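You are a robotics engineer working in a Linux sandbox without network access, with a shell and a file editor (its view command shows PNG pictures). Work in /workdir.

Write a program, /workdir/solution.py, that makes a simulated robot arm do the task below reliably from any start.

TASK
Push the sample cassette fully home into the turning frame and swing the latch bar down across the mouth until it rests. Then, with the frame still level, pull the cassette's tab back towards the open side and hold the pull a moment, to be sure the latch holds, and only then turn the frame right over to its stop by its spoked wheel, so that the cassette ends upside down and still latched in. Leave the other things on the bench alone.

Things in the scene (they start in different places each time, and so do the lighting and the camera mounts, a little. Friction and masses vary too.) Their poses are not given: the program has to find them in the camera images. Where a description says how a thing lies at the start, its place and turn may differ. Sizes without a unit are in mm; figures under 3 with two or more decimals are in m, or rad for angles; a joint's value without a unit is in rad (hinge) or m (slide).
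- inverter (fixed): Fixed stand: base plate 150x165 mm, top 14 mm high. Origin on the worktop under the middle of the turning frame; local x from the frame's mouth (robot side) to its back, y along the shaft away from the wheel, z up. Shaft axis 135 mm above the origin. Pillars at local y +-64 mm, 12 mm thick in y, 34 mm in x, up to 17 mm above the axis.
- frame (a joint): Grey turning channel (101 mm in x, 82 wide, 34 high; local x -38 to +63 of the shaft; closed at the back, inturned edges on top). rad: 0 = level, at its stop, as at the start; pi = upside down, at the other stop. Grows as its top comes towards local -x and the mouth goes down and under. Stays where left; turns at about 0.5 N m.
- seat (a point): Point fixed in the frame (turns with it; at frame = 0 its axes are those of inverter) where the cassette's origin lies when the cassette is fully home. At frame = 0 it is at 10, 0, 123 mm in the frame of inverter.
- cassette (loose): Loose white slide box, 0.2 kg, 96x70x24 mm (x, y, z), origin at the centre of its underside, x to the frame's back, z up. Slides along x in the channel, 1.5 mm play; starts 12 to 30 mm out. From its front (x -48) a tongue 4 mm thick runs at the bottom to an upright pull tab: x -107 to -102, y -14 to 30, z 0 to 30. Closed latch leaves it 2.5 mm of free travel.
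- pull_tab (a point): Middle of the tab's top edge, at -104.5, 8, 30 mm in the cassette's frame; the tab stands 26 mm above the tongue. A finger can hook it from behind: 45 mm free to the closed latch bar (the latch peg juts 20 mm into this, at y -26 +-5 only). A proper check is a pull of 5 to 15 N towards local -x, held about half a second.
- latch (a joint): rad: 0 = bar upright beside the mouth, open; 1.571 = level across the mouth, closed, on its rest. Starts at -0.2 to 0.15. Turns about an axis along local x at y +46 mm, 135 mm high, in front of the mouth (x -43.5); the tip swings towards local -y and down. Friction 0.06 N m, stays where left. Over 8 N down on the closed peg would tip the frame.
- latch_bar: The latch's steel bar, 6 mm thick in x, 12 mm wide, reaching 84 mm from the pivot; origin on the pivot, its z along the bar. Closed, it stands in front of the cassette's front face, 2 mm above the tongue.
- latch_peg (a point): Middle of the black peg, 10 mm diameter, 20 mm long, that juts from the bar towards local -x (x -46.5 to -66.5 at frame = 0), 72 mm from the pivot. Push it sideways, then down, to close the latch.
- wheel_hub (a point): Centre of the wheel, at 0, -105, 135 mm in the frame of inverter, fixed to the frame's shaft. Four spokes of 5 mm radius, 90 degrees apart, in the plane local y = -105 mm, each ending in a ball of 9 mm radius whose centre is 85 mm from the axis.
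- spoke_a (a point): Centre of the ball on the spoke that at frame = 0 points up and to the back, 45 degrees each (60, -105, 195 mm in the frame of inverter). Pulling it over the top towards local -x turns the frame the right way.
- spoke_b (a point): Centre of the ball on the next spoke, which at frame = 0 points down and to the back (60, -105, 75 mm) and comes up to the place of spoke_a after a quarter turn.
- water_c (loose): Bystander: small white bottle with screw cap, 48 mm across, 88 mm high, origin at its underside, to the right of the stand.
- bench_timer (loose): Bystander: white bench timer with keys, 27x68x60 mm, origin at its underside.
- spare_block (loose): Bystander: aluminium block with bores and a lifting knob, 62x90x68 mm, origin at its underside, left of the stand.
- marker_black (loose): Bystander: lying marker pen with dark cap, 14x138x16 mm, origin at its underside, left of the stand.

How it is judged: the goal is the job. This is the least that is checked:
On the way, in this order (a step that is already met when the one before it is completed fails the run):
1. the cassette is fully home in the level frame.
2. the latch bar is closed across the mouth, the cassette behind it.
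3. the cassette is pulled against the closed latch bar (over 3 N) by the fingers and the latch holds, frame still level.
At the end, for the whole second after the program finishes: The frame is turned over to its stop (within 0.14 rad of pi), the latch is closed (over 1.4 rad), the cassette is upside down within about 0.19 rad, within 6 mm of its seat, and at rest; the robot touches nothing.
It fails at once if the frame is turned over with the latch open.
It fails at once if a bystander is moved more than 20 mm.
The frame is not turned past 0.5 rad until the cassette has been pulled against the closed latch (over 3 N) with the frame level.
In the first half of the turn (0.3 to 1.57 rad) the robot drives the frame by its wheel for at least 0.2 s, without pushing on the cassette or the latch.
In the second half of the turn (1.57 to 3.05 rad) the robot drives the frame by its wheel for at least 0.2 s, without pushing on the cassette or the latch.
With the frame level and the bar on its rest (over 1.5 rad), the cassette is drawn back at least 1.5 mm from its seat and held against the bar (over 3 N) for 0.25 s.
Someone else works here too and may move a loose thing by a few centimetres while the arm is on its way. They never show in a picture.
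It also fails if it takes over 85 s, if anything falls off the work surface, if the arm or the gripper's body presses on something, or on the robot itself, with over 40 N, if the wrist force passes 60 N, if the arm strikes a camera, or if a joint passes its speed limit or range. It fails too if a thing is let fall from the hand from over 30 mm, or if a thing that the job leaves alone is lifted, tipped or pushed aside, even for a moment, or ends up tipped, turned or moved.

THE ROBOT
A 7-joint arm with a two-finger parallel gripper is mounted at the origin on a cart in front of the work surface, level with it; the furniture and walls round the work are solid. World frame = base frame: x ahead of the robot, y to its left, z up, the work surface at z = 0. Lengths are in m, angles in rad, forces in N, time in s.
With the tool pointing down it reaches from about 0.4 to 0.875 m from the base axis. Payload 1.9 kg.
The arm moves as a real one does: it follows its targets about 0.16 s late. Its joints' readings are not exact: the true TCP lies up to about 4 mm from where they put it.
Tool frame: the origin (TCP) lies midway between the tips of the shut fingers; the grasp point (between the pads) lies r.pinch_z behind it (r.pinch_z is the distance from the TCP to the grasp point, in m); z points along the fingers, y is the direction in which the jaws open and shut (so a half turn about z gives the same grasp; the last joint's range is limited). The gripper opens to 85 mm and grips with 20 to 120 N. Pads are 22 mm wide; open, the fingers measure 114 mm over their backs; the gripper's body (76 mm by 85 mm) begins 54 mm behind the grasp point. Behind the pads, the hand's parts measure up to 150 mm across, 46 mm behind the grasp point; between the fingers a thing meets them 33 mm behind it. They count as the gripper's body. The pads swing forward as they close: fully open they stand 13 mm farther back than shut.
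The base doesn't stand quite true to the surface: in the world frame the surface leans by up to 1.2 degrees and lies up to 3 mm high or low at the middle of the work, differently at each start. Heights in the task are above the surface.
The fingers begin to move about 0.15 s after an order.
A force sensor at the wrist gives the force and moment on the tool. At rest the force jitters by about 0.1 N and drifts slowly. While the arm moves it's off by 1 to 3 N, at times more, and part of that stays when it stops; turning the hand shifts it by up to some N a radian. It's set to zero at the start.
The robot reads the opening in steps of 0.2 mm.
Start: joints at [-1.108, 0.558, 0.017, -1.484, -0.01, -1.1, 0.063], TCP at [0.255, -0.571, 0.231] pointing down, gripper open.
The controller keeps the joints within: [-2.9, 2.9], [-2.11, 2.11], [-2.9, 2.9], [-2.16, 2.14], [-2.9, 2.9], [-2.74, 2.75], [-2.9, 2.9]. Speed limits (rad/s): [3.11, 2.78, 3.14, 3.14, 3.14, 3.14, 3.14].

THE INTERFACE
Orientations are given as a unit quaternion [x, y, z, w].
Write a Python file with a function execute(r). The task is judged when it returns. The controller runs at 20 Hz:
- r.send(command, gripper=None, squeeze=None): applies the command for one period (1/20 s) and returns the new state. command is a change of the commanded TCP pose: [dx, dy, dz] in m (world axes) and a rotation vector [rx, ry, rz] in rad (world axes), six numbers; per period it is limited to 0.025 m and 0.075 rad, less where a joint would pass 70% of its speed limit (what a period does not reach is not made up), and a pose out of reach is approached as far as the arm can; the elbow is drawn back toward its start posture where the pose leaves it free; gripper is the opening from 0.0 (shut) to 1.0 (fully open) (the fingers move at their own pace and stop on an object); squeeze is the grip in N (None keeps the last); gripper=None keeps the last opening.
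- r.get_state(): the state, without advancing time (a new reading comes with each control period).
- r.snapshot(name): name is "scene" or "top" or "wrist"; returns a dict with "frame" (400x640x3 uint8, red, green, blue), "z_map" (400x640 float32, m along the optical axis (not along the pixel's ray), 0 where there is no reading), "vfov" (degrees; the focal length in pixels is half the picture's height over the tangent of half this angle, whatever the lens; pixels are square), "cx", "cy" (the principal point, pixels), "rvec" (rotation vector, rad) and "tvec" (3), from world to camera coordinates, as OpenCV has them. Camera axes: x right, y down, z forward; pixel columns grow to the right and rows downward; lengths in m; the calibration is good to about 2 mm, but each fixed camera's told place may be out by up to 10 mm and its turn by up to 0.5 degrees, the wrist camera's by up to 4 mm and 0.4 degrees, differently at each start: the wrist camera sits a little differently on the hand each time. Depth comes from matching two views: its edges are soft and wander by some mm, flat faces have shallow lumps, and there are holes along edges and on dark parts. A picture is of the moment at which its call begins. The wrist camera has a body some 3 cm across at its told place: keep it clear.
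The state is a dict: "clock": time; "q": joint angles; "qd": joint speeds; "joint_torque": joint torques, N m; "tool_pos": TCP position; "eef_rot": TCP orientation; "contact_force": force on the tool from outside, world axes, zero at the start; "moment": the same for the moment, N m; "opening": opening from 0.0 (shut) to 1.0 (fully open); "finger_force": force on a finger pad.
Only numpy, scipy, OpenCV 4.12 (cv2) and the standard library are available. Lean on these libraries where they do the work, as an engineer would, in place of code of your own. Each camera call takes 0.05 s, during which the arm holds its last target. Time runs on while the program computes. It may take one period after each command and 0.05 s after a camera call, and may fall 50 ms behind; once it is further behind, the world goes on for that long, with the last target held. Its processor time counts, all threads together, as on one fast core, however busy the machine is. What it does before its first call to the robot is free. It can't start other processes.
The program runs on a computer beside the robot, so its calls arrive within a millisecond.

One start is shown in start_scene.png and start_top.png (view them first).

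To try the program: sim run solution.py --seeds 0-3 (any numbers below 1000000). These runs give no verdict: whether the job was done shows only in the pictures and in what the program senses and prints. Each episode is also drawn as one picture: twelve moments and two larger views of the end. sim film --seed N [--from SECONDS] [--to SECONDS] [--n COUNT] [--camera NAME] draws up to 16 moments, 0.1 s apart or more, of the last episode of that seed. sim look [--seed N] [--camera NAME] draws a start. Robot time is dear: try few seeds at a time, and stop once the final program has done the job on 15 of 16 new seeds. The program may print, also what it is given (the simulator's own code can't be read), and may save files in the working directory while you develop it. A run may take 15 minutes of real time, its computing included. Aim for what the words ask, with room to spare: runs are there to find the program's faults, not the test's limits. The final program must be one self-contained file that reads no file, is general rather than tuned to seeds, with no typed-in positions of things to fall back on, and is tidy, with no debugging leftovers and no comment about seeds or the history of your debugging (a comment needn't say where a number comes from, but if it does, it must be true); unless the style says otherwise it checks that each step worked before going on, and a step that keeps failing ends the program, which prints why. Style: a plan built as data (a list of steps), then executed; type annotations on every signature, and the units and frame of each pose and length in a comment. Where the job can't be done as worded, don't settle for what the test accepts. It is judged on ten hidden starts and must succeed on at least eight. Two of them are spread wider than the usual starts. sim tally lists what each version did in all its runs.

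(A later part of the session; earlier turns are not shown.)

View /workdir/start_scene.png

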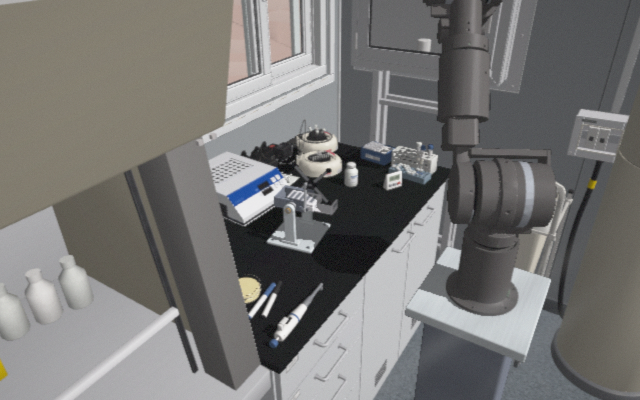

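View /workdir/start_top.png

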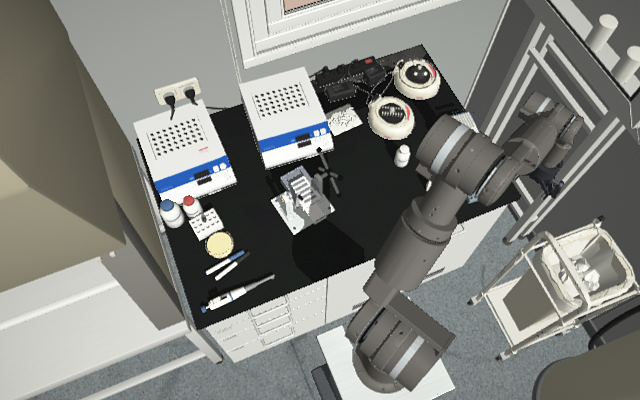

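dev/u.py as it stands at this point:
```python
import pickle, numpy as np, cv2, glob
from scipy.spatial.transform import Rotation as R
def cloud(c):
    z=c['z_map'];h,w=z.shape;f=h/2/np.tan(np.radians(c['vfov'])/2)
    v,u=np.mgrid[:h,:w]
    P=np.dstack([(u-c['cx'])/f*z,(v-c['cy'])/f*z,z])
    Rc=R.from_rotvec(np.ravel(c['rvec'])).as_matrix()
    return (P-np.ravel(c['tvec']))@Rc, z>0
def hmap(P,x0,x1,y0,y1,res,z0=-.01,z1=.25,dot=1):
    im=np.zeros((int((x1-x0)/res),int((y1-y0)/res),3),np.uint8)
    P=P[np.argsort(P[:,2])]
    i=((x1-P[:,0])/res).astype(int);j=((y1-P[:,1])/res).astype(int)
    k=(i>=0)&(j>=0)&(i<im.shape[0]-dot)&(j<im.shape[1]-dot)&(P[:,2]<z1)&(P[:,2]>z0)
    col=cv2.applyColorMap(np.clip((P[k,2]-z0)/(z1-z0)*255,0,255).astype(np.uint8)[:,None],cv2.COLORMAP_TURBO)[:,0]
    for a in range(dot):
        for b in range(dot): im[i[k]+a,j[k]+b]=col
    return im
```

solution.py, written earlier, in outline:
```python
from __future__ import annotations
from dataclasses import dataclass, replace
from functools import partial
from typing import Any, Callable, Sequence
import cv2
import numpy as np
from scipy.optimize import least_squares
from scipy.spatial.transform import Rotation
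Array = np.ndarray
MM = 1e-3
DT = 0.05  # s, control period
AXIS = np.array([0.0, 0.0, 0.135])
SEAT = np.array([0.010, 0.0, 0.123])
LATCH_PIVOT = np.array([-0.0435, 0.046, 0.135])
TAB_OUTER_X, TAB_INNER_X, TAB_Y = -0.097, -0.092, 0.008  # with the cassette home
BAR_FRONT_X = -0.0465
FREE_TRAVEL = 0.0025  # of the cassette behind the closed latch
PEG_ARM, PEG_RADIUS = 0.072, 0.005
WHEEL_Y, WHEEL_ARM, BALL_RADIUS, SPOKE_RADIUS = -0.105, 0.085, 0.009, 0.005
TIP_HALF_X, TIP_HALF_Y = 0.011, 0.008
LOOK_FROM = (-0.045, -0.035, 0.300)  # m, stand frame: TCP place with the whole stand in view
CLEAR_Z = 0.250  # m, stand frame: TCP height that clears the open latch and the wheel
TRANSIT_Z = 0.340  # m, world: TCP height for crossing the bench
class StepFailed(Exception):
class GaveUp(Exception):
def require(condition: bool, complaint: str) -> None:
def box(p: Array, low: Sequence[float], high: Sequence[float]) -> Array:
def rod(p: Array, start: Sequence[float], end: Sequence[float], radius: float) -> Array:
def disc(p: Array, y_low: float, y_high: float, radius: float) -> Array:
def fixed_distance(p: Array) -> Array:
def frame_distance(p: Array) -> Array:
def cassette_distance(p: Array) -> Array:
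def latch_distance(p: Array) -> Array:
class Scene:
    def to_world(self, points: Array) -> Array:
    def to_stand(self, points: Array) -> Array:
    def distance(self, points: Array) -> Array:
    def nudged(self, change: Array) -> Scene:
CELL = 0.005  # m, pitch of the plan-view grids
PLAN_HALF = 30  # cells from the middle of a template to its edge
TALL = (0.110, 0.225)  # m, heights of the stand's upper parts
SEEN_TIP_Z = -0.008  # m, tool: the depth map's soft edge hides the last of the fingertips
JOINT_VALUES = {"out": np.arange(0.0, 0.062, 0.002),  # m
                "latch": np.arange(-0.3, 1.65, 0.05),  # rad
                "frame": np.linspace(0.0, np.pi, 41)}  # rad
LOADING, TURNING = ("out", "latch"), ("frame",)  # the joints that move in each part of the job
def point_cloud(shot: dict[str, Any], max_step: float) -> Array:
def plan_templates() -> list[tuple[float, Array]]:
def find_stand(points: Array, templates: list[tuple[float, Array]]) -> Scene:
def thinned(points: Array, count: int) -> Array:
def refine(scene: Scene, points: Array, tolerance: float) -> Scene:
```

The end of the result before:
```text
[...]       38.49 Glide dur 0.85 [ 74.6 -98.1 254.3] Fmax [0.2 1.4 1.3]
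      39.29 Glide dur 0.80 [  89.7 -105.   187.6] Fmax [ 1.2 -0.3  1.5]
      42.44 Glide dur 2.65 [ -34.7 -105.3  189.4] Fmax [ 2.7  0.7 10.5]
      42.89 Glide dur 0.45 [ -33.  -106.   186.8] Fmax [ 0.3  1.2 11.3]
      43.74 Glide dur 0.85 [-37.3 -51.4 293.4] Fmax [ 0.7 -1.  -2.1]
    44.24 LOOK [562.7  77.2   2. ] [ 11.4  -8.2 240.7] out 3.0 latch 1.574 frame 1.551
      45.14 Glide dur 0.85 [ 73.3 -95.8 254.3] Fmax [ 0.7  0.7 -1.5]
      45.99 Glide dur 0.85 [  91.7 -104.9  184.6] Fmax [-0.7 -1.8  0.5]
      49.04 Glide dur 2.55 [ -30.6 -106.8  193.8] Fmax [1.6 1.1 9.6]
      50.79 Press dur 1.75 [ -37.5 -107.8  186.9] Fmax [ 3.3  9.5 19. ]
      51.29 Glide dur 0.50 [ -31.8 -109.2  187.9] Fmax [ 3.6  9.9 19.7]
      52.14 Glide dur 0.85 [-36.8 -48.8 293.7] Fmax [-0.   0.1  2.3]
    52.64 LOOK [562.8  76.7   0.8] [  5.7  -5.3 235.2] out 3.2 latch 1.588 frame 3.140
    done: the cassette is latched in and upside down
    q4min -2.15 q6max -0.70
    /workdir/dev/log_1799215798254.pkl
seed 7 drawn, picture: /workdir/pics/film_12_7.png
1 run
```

```bash
cd /workdir; sed -n 118,520p solution.py
```

```text

    def to_stand(self, points: Array) -> Array:
        return (points - self.origin) @ self.turn.as_matrix()

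    def distance(self, points: Array) -> Array:
        """Signed distance (mm) of points (m, world) from the model."""
        still = (self.to_stand(points) - AXIS) / MM
        turning = still @ Rotation.from_rotvec([0.0, -self.frame, 0.0]).as_matrix()
        on_cassette = turning - (SEAT - AXIS - [self.out, 0.0, 0.0]) / MM
        on_latch = (turning - (LATCH_PIVOT - AXIS) / MM) @ Rotation.from_rotvec([self.latch, 0.0, 0.0]).as_matrix()
        return np.min([fixed_distance(still), frame_distance(turning),
                       cassette_distance(on_cassette), latch_distance(on_latch)], axis=0)

    def nudged(self, change: Array) -> Scene:
        """Each of the nine changes moves the parts it affects by about that many mm."""
        d = change * MM
        return Scene(self.origin + d[:3], Rotation.from_rotvec(d[3:6] * 10) * self.turn,
                     self.out + d[6], self.latch + d[7] * 15, self.frame + d[8] * 10)


# ---------------------------------------------------------------- perception

CELL = 0.005  # m, pitch of the plan-view grids
PLAN_HALF = 30  # cells from the middle of a template to its edge
TALL = (0.110, 0.225)  # m, heights of the stand's upper parts
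SEEN_TIP_Z = -0.008  # m, tool: the depth map's soft edge hides the last of the fingertips
JOINT_VALUES = {"out": np.arange(0.0, 0.062, 0.002),  # m
                "latch": np.arange(-0.3, 1.65, 0.05),  # rad
                "frame": np.linspace(0.0, np.pi, 41)}  # rad
LOADING, TURNING = ("out", "latch"), ("frame",)  # the joints that move in each part of the job


def point_cloud(shot: dict[str, Any], max_step: float) -> Array:
    """Points (m, world) of a picture, less those where depth steps by over max_step (m)."""
    depth = shot["z_map"]
    step = cv2.morphologyEx(depth, cv2.MORPH_GRADIENT, np.ones((3, 3), np.uint8))
    rows, cols = np.nonzero((depth > 0) & (step < max_step))
    z = depth[rows, cols]
    focal = depth.shape[0] / 2 / np.tan(np.radians(shot["vfov"]) / 2)
    seen = np.column_stack([(cols - shot["cx"]) * z / focal, (rows - shot["cy"]) * z / focal, z])
    return (seen - np.ravel(shot["tvec"])) @ Rotation.from_rotvec(np.ravel(shot["rvec"])).as_matrix()


def plan_templates() -> list[tuple[float, Array]]:
    """The stand's upper parts seen from above, for each yaw (rad, world) it may have."""
    span = np.arange(-PLAN_HALF, PLAN_HALF + 1) * CELL
    grid = np.stack(np.meshgrid(span, span, np.arange(*TALL, CELL), indexing="ij"), axis=-1)
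    inside = Scene(np.zeros(3), Rotation.identity()).distance(grid.reshape(-1, 3)) < 1.0
    plan = inside.reshape(grid.shape[:3]).any(axis=2).astype(np.float32)
    middle = (PLAN_HALF, PLAN_HALF)
    return [(np.radians(degrees), cv2.warpAffine(plan, cv2.getRotationMatrix2D(middle, degrees, 1.0), plan.shape))
            for degrees in range(-70, 71, 5)]


def find_stand(points: Array, templates: list[tuple[float, Array]]) -> Scene:
    """Rough place of the stand within the arm's reach, from points (m, world)."""
    tall = points[(points[:, 2] > TALL[0]) & (points[:, 2] < TALL[1])]
    edges = [np.arange(0.25, 1.0, CELL), np.arange(-0.6, 0.6, CELL)]  # m, world x and y
    plan = (np.histogram2d(tall[:, 0], tall[:, 1], edges)[0] > 0).astype(np.float32)
    plan = cv2.morphologyEx(plan, cv2.MORPH_CLOSE, np.ones((2, 2), np.uint8))
    matches = [(cv2.minMaxLoc(cv2.matchTemplate(plan, template, cv2.TM_CCOEFF_NORMED)), yaw)
               for yaw, template in templates]
    (_, score, _, (col, row)), yaw = max(matches, key=lambda match: match[0][1])
    require(score > 0.45, f"the stand is not in the picture (best match {score:.2f})")
    origin = np.array([edges[0][row + PLAN_HALF], edges[1][col + PLAN_HALF], 0.0])
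    return Scene(origin, Rotation.from_euler("z", yaw))


def thinned(points: Array, count: int) -> Array:
    return points[np.random.default_rng(0).permutation(len(points))[:count]]


def refine(scene: Scene, points: Array, tolerance: float) -> Scene:
    """Fit the model to points (m, world); those over tolerance (mm) away count little."""
    def misfit(change: Array) -> Array:
        return np.concatenate([scene.nudged(change).distance(points), 0.1 * change])
    return scene.nudged(least_squares(misfit, np.zeros(9), loss="cauchy", f_scale=tolerance,
                                      ftol=1e-3, max_nfev=15).x)


def best_joint(scene: Scene, points: Array, eye: Array, joint: str) -> Scene:
    """The scene with the value of one joint that best explains points seen from eye (m, world).

    The space just in front of each point must be empty, which tells a thin part's faces apart."""
    rays = eye - points
    in_front = points + 0.005 * rays / np.linalg.norm(rays, axis=1, keepdims=True)
    both = np.vstack([points, in_front])

    def cost(trial: Scene) -> float:
        on, before = np.split(trial.distance(both), 2)
        return np.minimum(np.abs(on), 4.0).sum() + 2.0 * np.clip(-before, 0.0, 2.0).sum()
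    return min((replace(scene, **{joint: value}) for value in JOINT_VALUES[joint]), key=cost)


def stand_sample(scene: Scene, points: Array) -> tuple[Array, Array]:
    """Of points (m, world): some on the stand's edges and small parts, and some on level faces."""
    x, y, z = scene.to_stand(points).T
    near = (x > -0.17) & (x < 0.11) & (y > -0.135) & (y < 0.095)
    upper = near & (z > TALL[0]) & (z < 0.235)
    require(upper.sum() > 2000, "the wrist camera does not see the stand")
    middle = (np.abs(y) < 0.025) & (x > -0.03) & (x < 0.025)
    level = [thinned(points[upper & middle], 100), thinned(points[near & (np.abs(z) < 0.025)], 200)]
    return thinned(points[upper & ~middle], 1300), np.vstack(level)


def measure(scene: Scene, points: Array, eye: Array, joints: Sequence[str]) -> Scene:
    """Update the scene from points seen from eye (m, world); the named joints may have moved far."""
    detail, level = stand_sample(scene, points)
    front = detail[scene.to_stand(detail)[:, 0] < -0.03]
    for joint in joints:
        scene = best_joint(scene, detail[:400] if joint == "frame" else front, eye, joint)
    scene = refine(scene, np.vstack([detail, level]), 1.5)
    explained = np.mean(np.abs(scene.distance(detail)) < 2.0)
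    require(explained > 0.85, f"the model explains only {explained:.0%} of the stand's picture")
    return scene


def camera_error(in_tool: Array) -> Array:
    """How far (m, tool) the wrist camera misplaces the shut fingers, from its points (m, tool)."""
    x, y, z = in_tool.T
    pads = (np.abs(x - TIP_HALF_X) < 0.008) & (np.abs(y) < 0.02) & (z > -0.030) & (z < 0.010)
    require(pads.sum() > 200, "the wrist camera does not see the fingers")
    face_x = np.median(x[pads & (np.abs(y - np.median(y[pads])) < 0.004)])
    face = pads & (np.abs(x - face_x) < 0.001)
    return np.array([face_x - TIP_HALF_X, np.mean(np.percentile(y[face], [5, 95])),
                     np.percentile(z[face], 97) - SEEN_TIP_Z])


# ---------------------------------------------------------------- motion

@dataclass(frozen=True)
class Glide:
    """Carry the TCP through waypoints (x, y, z in m, stand frame; lean in rad).

    Lean tips the top of the hand towards the stand's +x."""
    path: Sequence[Sequence[float]]
    speed: float = 0.25  # m/s, mean
    max_force: float = 20.0  # N, more than this is an obstacle


@dataclass(frozen=True)
class Press:
    """Feel forward until the force is reached, and hold it."""
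    direction: Sequence[float]  # unit vector, stand frame
    force: float  # N
    reach: float  # m, the farthest to go
    hold: float  # s


@dataclass(frozen=True)
class Tare:
    """Come to rest, touching nothing, and zero the force."""


Move = Glide | Press | Tare


def hand_turn(scene: Scene, lean: float) -> Rotation:
    """Tool axes to world axes: fingers down, jaws along the shaft, camera towards the back."""
    return scene.turn * Rotation.from_euler("xy", [np.pi, lean])


class Arm:
    """Follows paths and feels for contact. Poses are of the TCP, m, world."""

    def __init__(self, robot: Any) -> None:
        self.robot = robot
        self.state = robot.get_state()
        self.goal = self.position  # where the TCP is meant to be
        self.goal_turn = self.turn
        self.zero = np.zeros(3)  # N, world: the sensor's reading without contact

    @property
    def position(self) -> Array:
        return np.array(self.state["tool_pos"])

    @property
    def turn(self) -> Rotation:
        return Rotation.from_quat(self.state["eef_rot"])

    @property
    def force(self) -> Array:
        return self.state["contact_force"] - self.zero

    def step_to(self, position: Array, turn: Rotation) -> None:
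        change = np.concatenate([position - self.goal, (turn * self.goal_turn.inv()).as_rotvec()])
        self.state = self.robot.send(change, gripper=0.0, squeeze=40.0)
        self.goal, self.goal_turn = position, turn

    def wait(self, seconds: float) -> None:
        for _ in range(round(seconds / DT)):
            self.step_to(self.goal, self.goal_turn)

    def tare(self) -> None:
        """Come to rest and zero the force; if the controller cut a move short, go on from there."""
        self.wait(0.5)
        if np.linalg.norm(self.goal - self.position) > 0.006 or (self.goal_turn * self.turn.inv()).magnitude() > 0.03:
            self.goal, self.goal_turn = self.position, self.turn
        self.zero = np.array(self.state["contact_force"])

    def follow(self, positions: Array, turns: Sequence[Rotation], speed: float, max_force: float) -> None:
        """One smooth start and stop along straight pieces; a force over max_force ends it."""
        points = np.vstack([self.goal, positions])
        spins = np.array([np.zeros(3)] + [(turn * self.goal_turn.inv()).as_rotvec() for turn in turns])
        pieces = np.maximum(np.linalg.norm(np.diff(points, axis=0), axis=1) / speed,
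                            np.linalg.norm(np.diff(spins, axis=0), axis=1) / 0.7)  # s; 0.7 rad/s
        knots = np.concatenate([[0.0], np.cumsum(pieces + 1e-6)])
        first_turn = self.goal_turn
        poses = np.hstack([points, spins])
        for share in np.linspace(0.0, 1.0, int(np.ceil(knots[-1] / DT)) + 5)[1:]:
            when = knots[-1] * share ** 2 * (3 - 2 * share)
            pose = np.array([np.interp(when, knots, column) for column in poses.T])
            self.step_to(pose[:3], Rotation.from_rotvec(pose[3:]) * first_turn)
            felt = np.linalg.norm(self.force)
            if felt > max_force:
                self.step_to(self.position + 0.003 * self.force / felt, self.turn)
                raise StepFailed(f"the hand met an obstacle ({felt:.0f} N)")

    def press(self, direction: Array, force: float, reach: float, hold: float) -> Array:
        """Servo the force along direction (world); returns where the TCP stood while holding."""
        start, held = self.goal, 0.0
        for _ in range(round(10.0 / DT)):
            felt = -self.force @ direction
            held = held + DT if felt > 0.75 * force else 0.0
            if held >= hold:
                return self.position
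            require((self.goal - start) @ direction < reach, "the fingers met nothing firm")
            speed = np.clip(0.0007 * (force - felt), -0.006, 0.006)  # m/s, slow enough for the arm's lag
            self.step_to(self.goal + direction * speed * DT, self.goal_turn)
        raise StepFailed(f"a force of {force:.0f} N could not be held")


class Job:
    """The arm and what is known of the scene."""

    def __init__(self, robot: Any) -> None:
        self.templates = plan_templates()
        self.robot = robot
        self.arm = Arm(robot)
        self.scene: Scene | None = None
        self.touch = np.zeros(3)  # m, stand frame: the TCP during the last Press

    def do(self, move: Move) -> None:
        scene, arm = self.scene, self.arm
        match move:
            case Glide(path, speed, max_force):
                poses = np.array(path)
                arm.follow(scene.to_world(poses[:, :3]), [hand_turn(scene, lean) for lean in poses[:, 3]],
                           speed, max_force)
            case Press(direction, force, reach, hold):
                self.touch = scene.to_stand(arm.press(scene.turn.apply(direction), force, reach, hold))
            case Tare():
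                arm.tare()

    def wrist_view(self) -> tuple[Array, Array]:
        """The wrist camera's points and its place (m, world), corrected by where it sees the fingers."""
        self.arm.tare()
        shot = self.robot.snapshot("wrist")
        points = point_cloud(shot, 0.006)
        eye = -Rotation.from_rotvec(np.ravel(shot["rvec"])).inv().apply(np.ravel(shot["tvec"]))
        turn = self.arm.turn
        error = turn.apply(camera_error((points - self.arm.position) @ turn.as_matrix()))
        return points - error, eye - error

    def look(self, joints: Sequence[str]) -> None:
        """Rise clear of the stand, go to the viewpoint and measure the scene."""
        x, y, z = self.scene.to_stand(self.arm.goal)
        self.do(Glide([(x, y, max(z, CLEAR_Z), 0.0), (*LOOK_FROM, 0.0)], max_force=35.0))
        self.scene = measure(self.scene, *self.wrist_view(), joints)

    def find(self) -> None:
        """Find the stand in the top camera."""
        self.scene = find_stand(point_cloud(self.robot.snapshot("top"), np.inf), self.templates)

    def approach(self) -> None:
        """Cross the bench and find the stand again from above it."""
        above = self.scene.to_world(np.array([*LOOK_FROM[:2], TRANSIT_Z]))
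        raised = np.array([*self.arm.goal[:2], TRANSIT_Z])
        self.arm.follow(np.array([raised, above]), [self.arm.goal_turn, hand_turn(self.scene, 0.0)], 0.25, 35.0)
        points, eye = self.wrist_view()
        rough = find_stand(points, self.templates)
        rough = refine(rough, np.vstack(stand_sample(rough, points))[::2], 4.0)
        self.scene = measure(rough, points, eye, LOADING)


# ---------------------------------------------------------------- the steps
# Waypoints are (x, y, z, lean): m in the stand frame, and rad.

PUSH_Y, PUSH_Z = 0.004, 0.143  # m, fingertips on the tab; the gripper's body passes over the open latch's peg
PULL_Z = 0.136  # m, fingertips behind the tab, clear of the tongue
PEG_X = -0.064  # m, the fingers cover the peg and clear the bar


def push_moves(scene: Scene) -> list[Move]:
    home_x = TAB_OUTER_X - TIP_HALF_X
    start_x = home_x - scene.out - 0.035  # room for a cassette that was moved since the picture
    lean = 0.12  # spares the elbow this close to the robot
    return [
        Glide([(start_x, PUSH_Y, CLEAR_Z, lean), (start_x, PUSH_Y, 0.180, lean)]),
        Glide([(start_x, PUSH_Y, PUSH_Z, lean)], speed=0.08, max_force=12.0),
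        Tare(),
        Glide([(home_x - 0.005, PUSH_Y, PUSH_Z, 0.0)], speed=0.04, max_force=15.0),
        Press((1.0, 0.0, 0.0), force=8.0, reach=0.015, hold=0.2),
        Glide([(home_x - 0.012, PUSH_Y, PUSH_Z, 0.0)], speed=0.05),
        Glide([(home_x - 0.012, PUSH_Y, CLEAR_Z, 0.0)]),
    ]


def check_home(job: Job) -> None:
    require(abs(job.scene.frame) < 0.06, f"the frame is tipped by {job.scene.frame:.2f} rad")
    require(job.scene.out < FREE_TRAVEL, f"the cassette is still {job.scene.out / MM:.1f} mm out")


def at_peg(angle: float, dy: float, dz: float) -> tuple[float, float, float, float]:
    """The waypoint dy, dz (m, stand frame) from the peg's centre at a latch angle (rad)."""
    return (PEG_X, LATCH_PIVOT[1] - PEG_ARM * np.sin(angle) + dy, LATCH_PIVOT[2] + PEG_ARM * np.cos(angle) + dz, 0.0)


def latch_moves(scene: Scene) -> list[Move]:
    """Sweep the peg over with the fingers' side, then press it down with their tips.

    A cassette that has come out again would stop the bar, so it is pushed back first."""
    swept = 1.0  # rad, where the side push hands over to the push from above
    beside, below = PEG_RADIUS + TIP_HALF_Y, -0.010
    moves = push_moves(scene) if scene.out > FREE_TRAVEL and scene.latch < swept else []
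    if scene.latch < swept - 0.15:
        start = at_peg(scene.latch, beside + 0.014, below)
        moves += [
            Glide([(*start[:2], CLEAR_Z, 0.0), start], speed=0.15),
            Tare(),
            Glide([at_peg(angle, beside, below) for angle in np.linspace(scene.latch, swept, 12)],
                  speed=0.05, max_force=10.0),
            Glide([at_peg(swept, beside + 0.008, below), at_peg(swept, beside + 0.008, 0.022),
                   at_peg(swept, 0.0, 0.022)], speed=0.1),
        ]
    else:
        moves += [Glide([(*at_peg(swept, 0.0, 0.0)[:2], CLEAR_Z, 0.0), at_peg(swept, 0.0, 0.022)], speed=0.15)]
    return moves + [
        Tare(),
        Glide([at_peg(angle, 0.0, PEG_RADIUS) for angle in np.linspace(swept, 1.48, 6)], speed=0.035, max_force=7.0),
        Press((0.0, 0.0, -1.0), force=3.2, reach=0.016, hold=0.2),
        Glide([at_peg(np.pi / 2, 0.0, 0.025)], speed=0.06),
    ]


def check_latched(job: Job) -> None:
    above_rest = job.touch[2] - (LATCH_PIVOT[2] + PEG_RADIUS)
    require(above_rest < 0.005, f"the peg stopped {above_rest / MM:.1f} mm above its rest")
    check_still_latched(job)


def check_still_latched(job: Job) -> None:
    require(abs(job.scene.frame) < 0.06, f"the frame is tipped by {job.scene.frame:.2f} rad")
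    require(job.scene.latch > 1.51, f"the latch stands at {job.scene.latch:.2f} rad")
    require(job.scene.out < FREE_TRAVEL + 0.003, f"the cassette is {job.scene.out / MM:.1f} mm out")


def pull_moves(scene: Scene) -> list[Move]:
    """Hook the tab from behind and draw it back against the latch."""
    gap_x = (TAB_INNER_X + BAR_FRONT_X) / 2
    return [
        Glide([(gap_x, TAB_Y, CLEAR_Z, 0.0), (gap_x, TAB_Y, 0.170, 0.0)]),
        Glide([(gap_x, TAB_Y, PULL_Z, 0.0)], speed=0.06, max_force=12.0),
        Tare(),
        Glide([(TAB_INNER_X + TIP_HALF_X + 0.002, TAB_Y, PULL_Z, 0.0)], speed=0.03, max_force=12.0),
        Press((-1.0, 0.0, 0.0), force=10.0, reach=0.015, hold=0.6),
        Glide([(gap_x, TAB_Y, PULL_Z, 0.0)], speed=0.05),
    ]


def check_held(job: Job) -> None:
    drawn = TAB_INNER_X + TIP_HALF_X - job.touch[0]
    require(abs(drawn - FREE_TRAVEL) < 0.005, f"the pull ended {drawn / MM:.1f} mm from the seat")
    check_still_latched(job)


def at_ball(bearing: float, gap: float = 0.0) -> tuple[float, float, float, float]:
    """The waypoint with the fingers' edge gap (m) behind a ball of the wheel.

    bearing (rad) is the spoke's angle from upright towards +x. Up to the top the fingers rise
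    along the ball, so that friction helps the turn; well past it their tips bear on the spoke."""
    overlap = 0.008 + 0.012 * max(0.0, bearing)  # m, fingertips below the ball's centre
    behind = BALL_RADIUS
    if bearing < 0.0:
        behind = max(behind, (SPOKE_RADIUS - overlap * np.sin(bearing)) / np.cos(bearing))
    return (WHEEL_ARM * np.sin(bearing) + behind + TIP_HALF_X + gap, WHEEL_Y,
            AXIS[2] + WHEEL_ARM * np.cos(bearing) - overlap, 0.0)


def stroke(first: float, last: float) -> list[Move]:
    """Get behind the ball at bearing first and push it over to bearing last (rad)."""
    start = at_ball(first, gap=0.010)
    return [
        Glide([(*start[:2], CLEAR_Z, 0.0)]),
        Glide([start], speed=0.12),
        Tare(),
        Glide([at_ball(bearing) for bearing in np.linspace(first, last, 20)], speed=0.06, max_force=25.0),
    ]


def first_half_moves(scene: Scene) -> list[Move]:
    end = -np.pi / 4 - 0.05  # rad, a little over, for the arm gives under the load
    return stroke(np.pi / 4 - scene.frame, end) + [Glide([at_ball(end, gap=0.012)], speed=0.06, max_force=35.0)]
```

```bash
cd /workdir; sim run solution.py --seeds 100-107; cd dev; python3 - <<'E'
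import sys;sys.path.insert(0,'..')
from u import *
import solution as S
T=S.plan_templates()
_mt=cv2.matchTemplate;M=[]
def mt(*a): m=_mt(*a);M.append(m.max());return m
cv2.matchTemplate=mt
for f in sorted(glob.glob('log*')):
    L,SH,EV=pickle.load(open(f,'rb'));M.clear();S.find_stand(S.point_cloud(SH[1],.006),T);print(round(float(max(M)),2),end=' ')
E
```

```text
seed 100: ran (50.47 s, 0.47 s of it while the program computed)
  peaks (forces smoothed over 0.04 s; joint_speed as a share of its limit): {'wrist_N': 20.42, 'joint_speed': 0.21}
  printed:
    done: the cassette is latched in and upside down
seed 101: ran (49.43 s, 0.53 s of it while the program computed)
  peaks (forces smoothed over 0.04 s; joint_speed as a share of its limit): {'wrist_N': 22.22, 'joint_speed': 0.21}
  printed:
    done: the cassette is latched in and upside down
seed 102: ran (49.39 s, 0.39 s of it while the program computed)
  peaks (forces smoothed over 0.04 s; joint_speed as a share of its limit): {'wrist_N': 21.98, 'joint_speed': 0.21}
  printed:
    done: the cassette is latched in and upside down
seed 103: ran (49.43 s, 0.42 s of it while the program computed)
  peaks (forces smoothed over 0.04 s; joint_speed as a share of its limit): {'wrist_N': 22.02, 'joint_speed': 0.21}
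  printed:
    done: the cassette is latched in and upside down
seed 104: ran (49.78 s, 0.42 s of it while the program computed)
  peaks (forces smoothed over 0.04 s; joint_speed as a share of its limit): {'wrist_N': 17.17, 'joint_speed': 0.21}
  printed:
    done: the cassette is latched in and upside down
seed 105: ran (50.66 s, 0.41 s of it while the program computed)
  peaks (forces smoothed over 0.04 s; joint_speed as a share of its limit): {'wrist_N': 18.85, 'joint_speed': 0.21}
  printed:
    done: the cassette is latched in and upside down
seed 106: ran (50.34 s, 0.44 s of it while the program computed)
  peaks (forces smoothed over 0.04 s; joint_speed as a share of its limit): {'wrist_N': 19.87, 'joint_speed': 0.21}
  printed:
    done: the cassette is latched in and upside down
seed 107: ran (49.64 s, 0.59 s of it while the program computed)
  peaks (forces smoothed over 0.04 s; joint_speed as a share of its limit): {'wrist_N': 22.85, 'joint_speed': 0.22}
  printed:
    done: the cassette is latched in and upside down
seed 100 drawn, picture: /workdir/pics/film_20_100.png
seed 101 drawn, picture: /workdir/pics/film_20_101.png
seed 102 drawn, picture: /workdir/pics/film_20_102.png
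seed 103 drawn, picture: /workdir/pics/film_20_103.png
seed 104 drawn, picture: /workdir/pics/film_20_104.png
seed 105 drawn, picture: /workdir/pics/film_20_105.png
seed 106 drawn, picture: /workdir/pics/film_20_106.png
seed 107 drawn, picture: /workdir/pics/film_20_107.png
8 run
0.92 0.92 0.91 0.91 0.93 0.92 0.93 0.92 0.92
```

```bash
cd /workdir; sim run solution.py --seeds 108-115 | grep -v drawn; python3 -c "
import cv2,numpy as np,glob
im=[cv2.imread(glob.glob(f'pics/film_*_{s}.png')[0])[675:,:] for s in range(100,116)]
im=[np.hstack([i[0:270,130:560],cv2.resize(i[80:380,700:1150],(405,270))]) for i in im]
cv2.imwrite('m0.png',np.vstack([np.hstack(im[i:i+2]) for i in (0,2,4,6)]));cv2.imwrite('m1.png',np.vstack([np.hstack(im[i:i+2]) for i in (8,10,12,14)]))"; sim film --seed 108 --from 8 --to 47 --n 16 --camera wrist; sim tally
```

View /workdir/m0.png

View /workdir/m1.png

```text
seed 108: ran (50.02 s, 0.47 s of it while the program computed)
  peaks (forces smoothed over 0.04 s; joint_speed as a share of its limit): {'wrist_N': 22.09, 'joint_speed': 0.22}
  printed:
    done: the cassette is latched in and upside down
seed 109: ran (49.08 s, 0.38 s of it while the program computed)
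  peaks (forces smoothed over 0.04 s; joint_speed as a share of its limit): {'wrist_N': 21.91, 'joint_speed': 0.22}
  printed:
    done: the cassette is latched in and upside down
seed 110: ran (51.43 s, 0.42 s of it while the program computed)
  peaks (forces smoothed over 0.04 s; joint_speed as a share of its limit): {'wrist_N': 23.03, 'joint_speed': 0.21}
  printed:
    done: the cassette is latched in and upside down
seed 111: ran (50.42 s, 0.47 s of it while the program computed)
  peaks (forces smoothed over 0.04 s; joint_speed as a share of its limit): {'wrist_N': 17.06, 'joint_speed': 0.2}
  printed:
    done: the cassette is latched in and upside down
seed 112: ran (50.58 s, 0.53 s of it while the program computed)
  peaks (forces smoothed over 0.04 s; joint_speed as a share of its limit): {'wrist_N': 19.48, 'joint_speed': 0.2}
  printed:
    done: the cassette is latched in and upside down
seed 113: ran (50.03 s, 0.33 s of it while the program computed)
  peaks (forces smoothed over 0.04 s; joint_speed as a share of its limit): {'wrist_N': 17.96, 'joint_speed': 0.21}
  printed:
    done: the cassette is latched in and upside down
seed 114: ran (48.38 s, 0.38 s of it while the program computed)
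  peaks (forces smoothed over 0.04 s; joint_speed as a share of its limit): {'wrist_N': 21.72, 'joint_speed': 0.22}
  printed:
    done: the cassette is latched in and upside down
seed 115: ran (49.51 s, 0.46 s of it while the program computed)
  peaks (forces smoothed over 0.04 s; joint_speed as a share of its limit): {'wrist_N': 21.57, 'joint_speed': 0.2}
  printed:
    done: the cassette is latched in and upside down
8 run
picture: /workdir/pics/part_0_108.png
version 1, dev/p0.py: 1 runs, on seeds 0; peak wrist force 0 N, highest fall 0 mm, largest shift of a thing to be left alone 0 mm
version 2, dev/p1.py: 2 runs, on seeds 0-1; peak wrist force 1 N, highest fall 0 mm, largest shift of a thing to be left alone 0 mm
version 3, dev/run.py: 1 runs, on seeds 0; peak wrist force 16 N, highest fall 0 mm, largest shift of a thing to be left alone 0 mm
version 4, dev/run.py: 3 runs, on seeds 1-3; peak wrist force 22 N, highest fall 0 mm, largest shift of a thing to be left alone 0 mm
version 5, dev/run.py: 4 runs, on seeds 4-7; peak wrist force 22 N, highest fall 0 mm, largest shift of a thing to be left alone 0 mm
version 6, dev/stress.py: 1 runs, on seeds 7; peak wrist force 22 N, highest fall 0 mm, largest shift of a thing to be left alone 0 mm
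version 7, solution.py as it stands: 16 runs, on seeds 100-115; peak wrist force 23 N, highest fall 0 mm, largest shift of a thing to be left alone 0 mm
```

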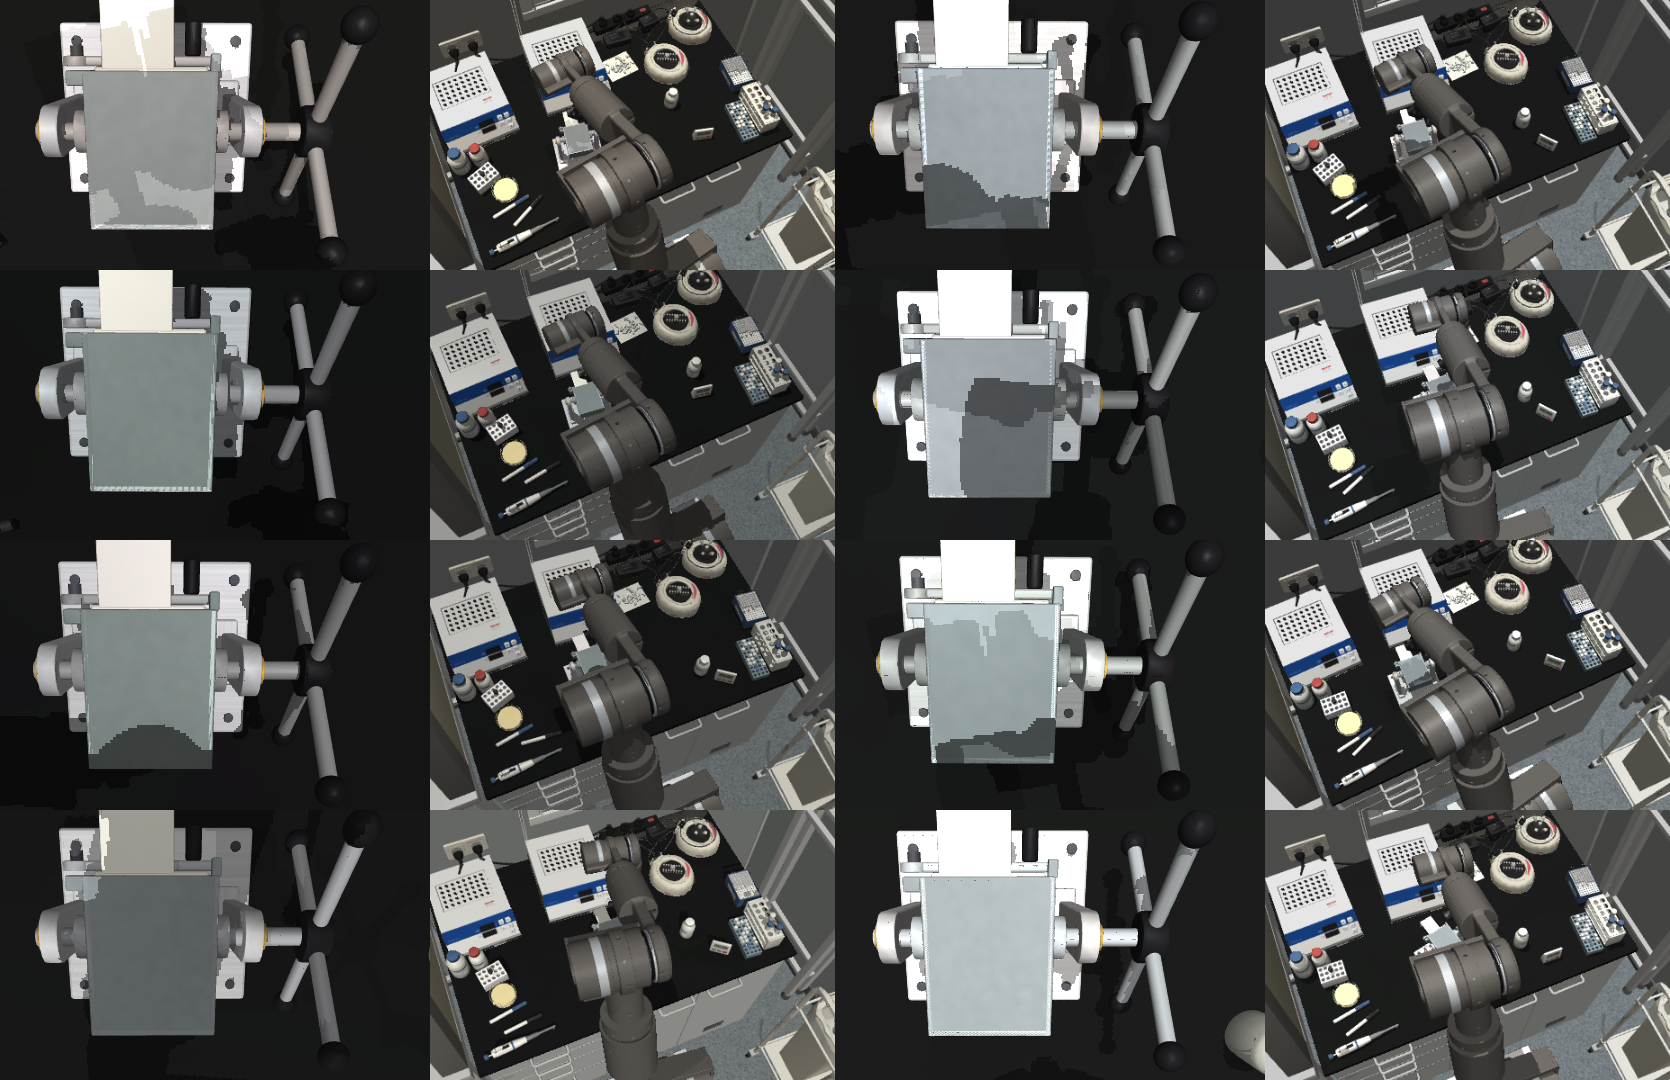

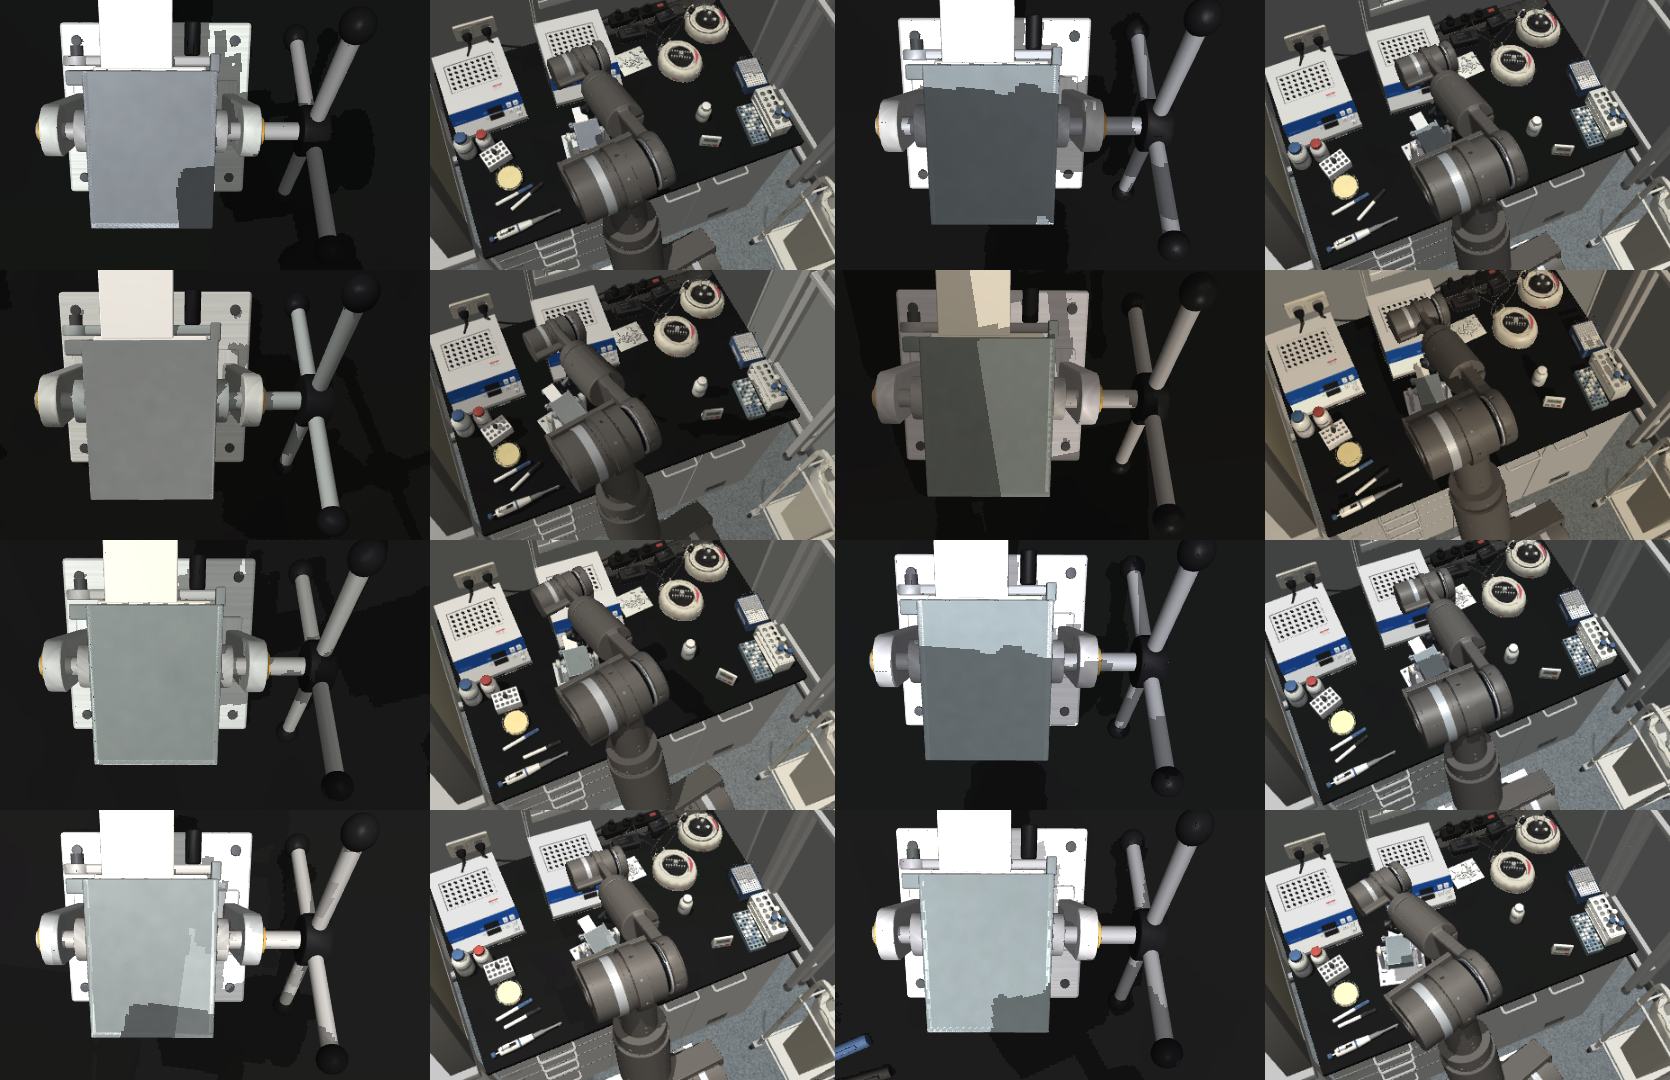

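View /workdir/pics/part_0_108.png

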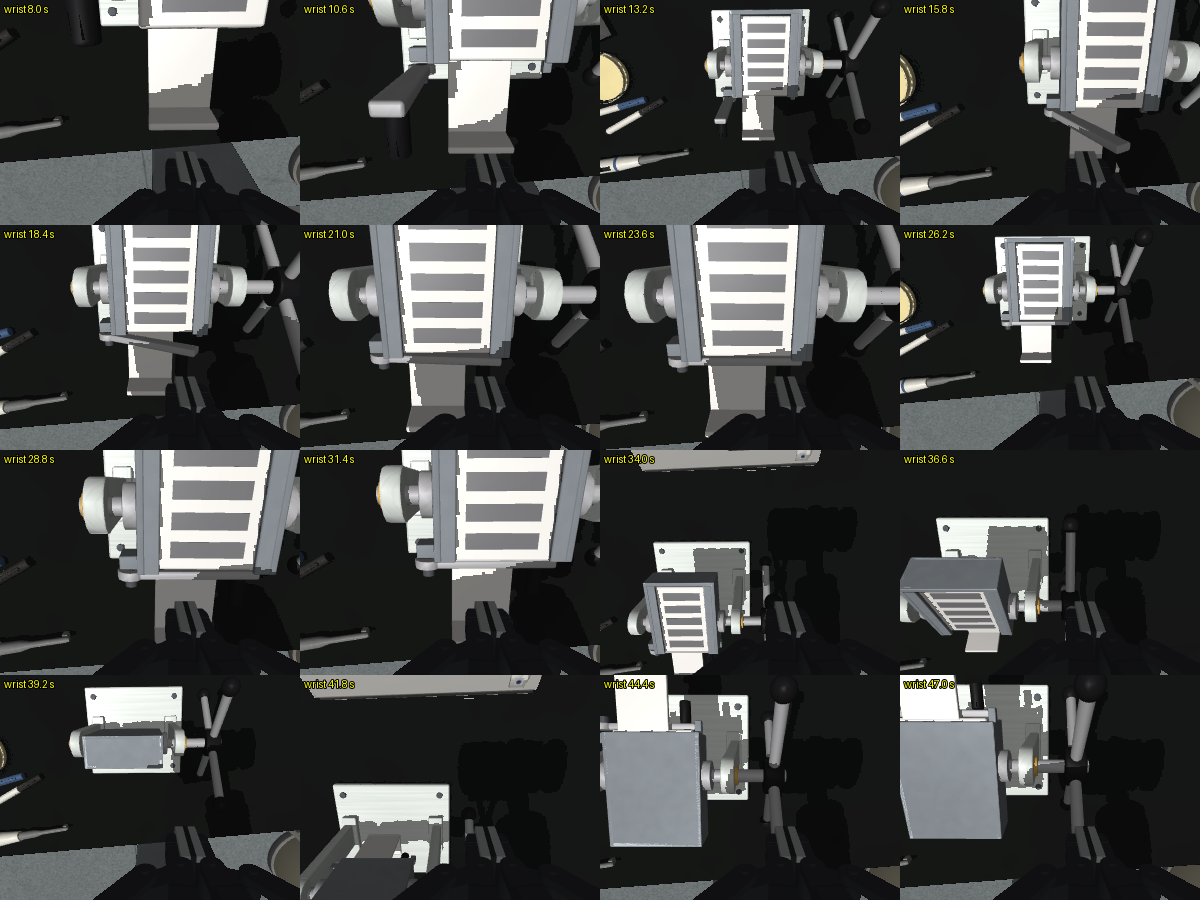

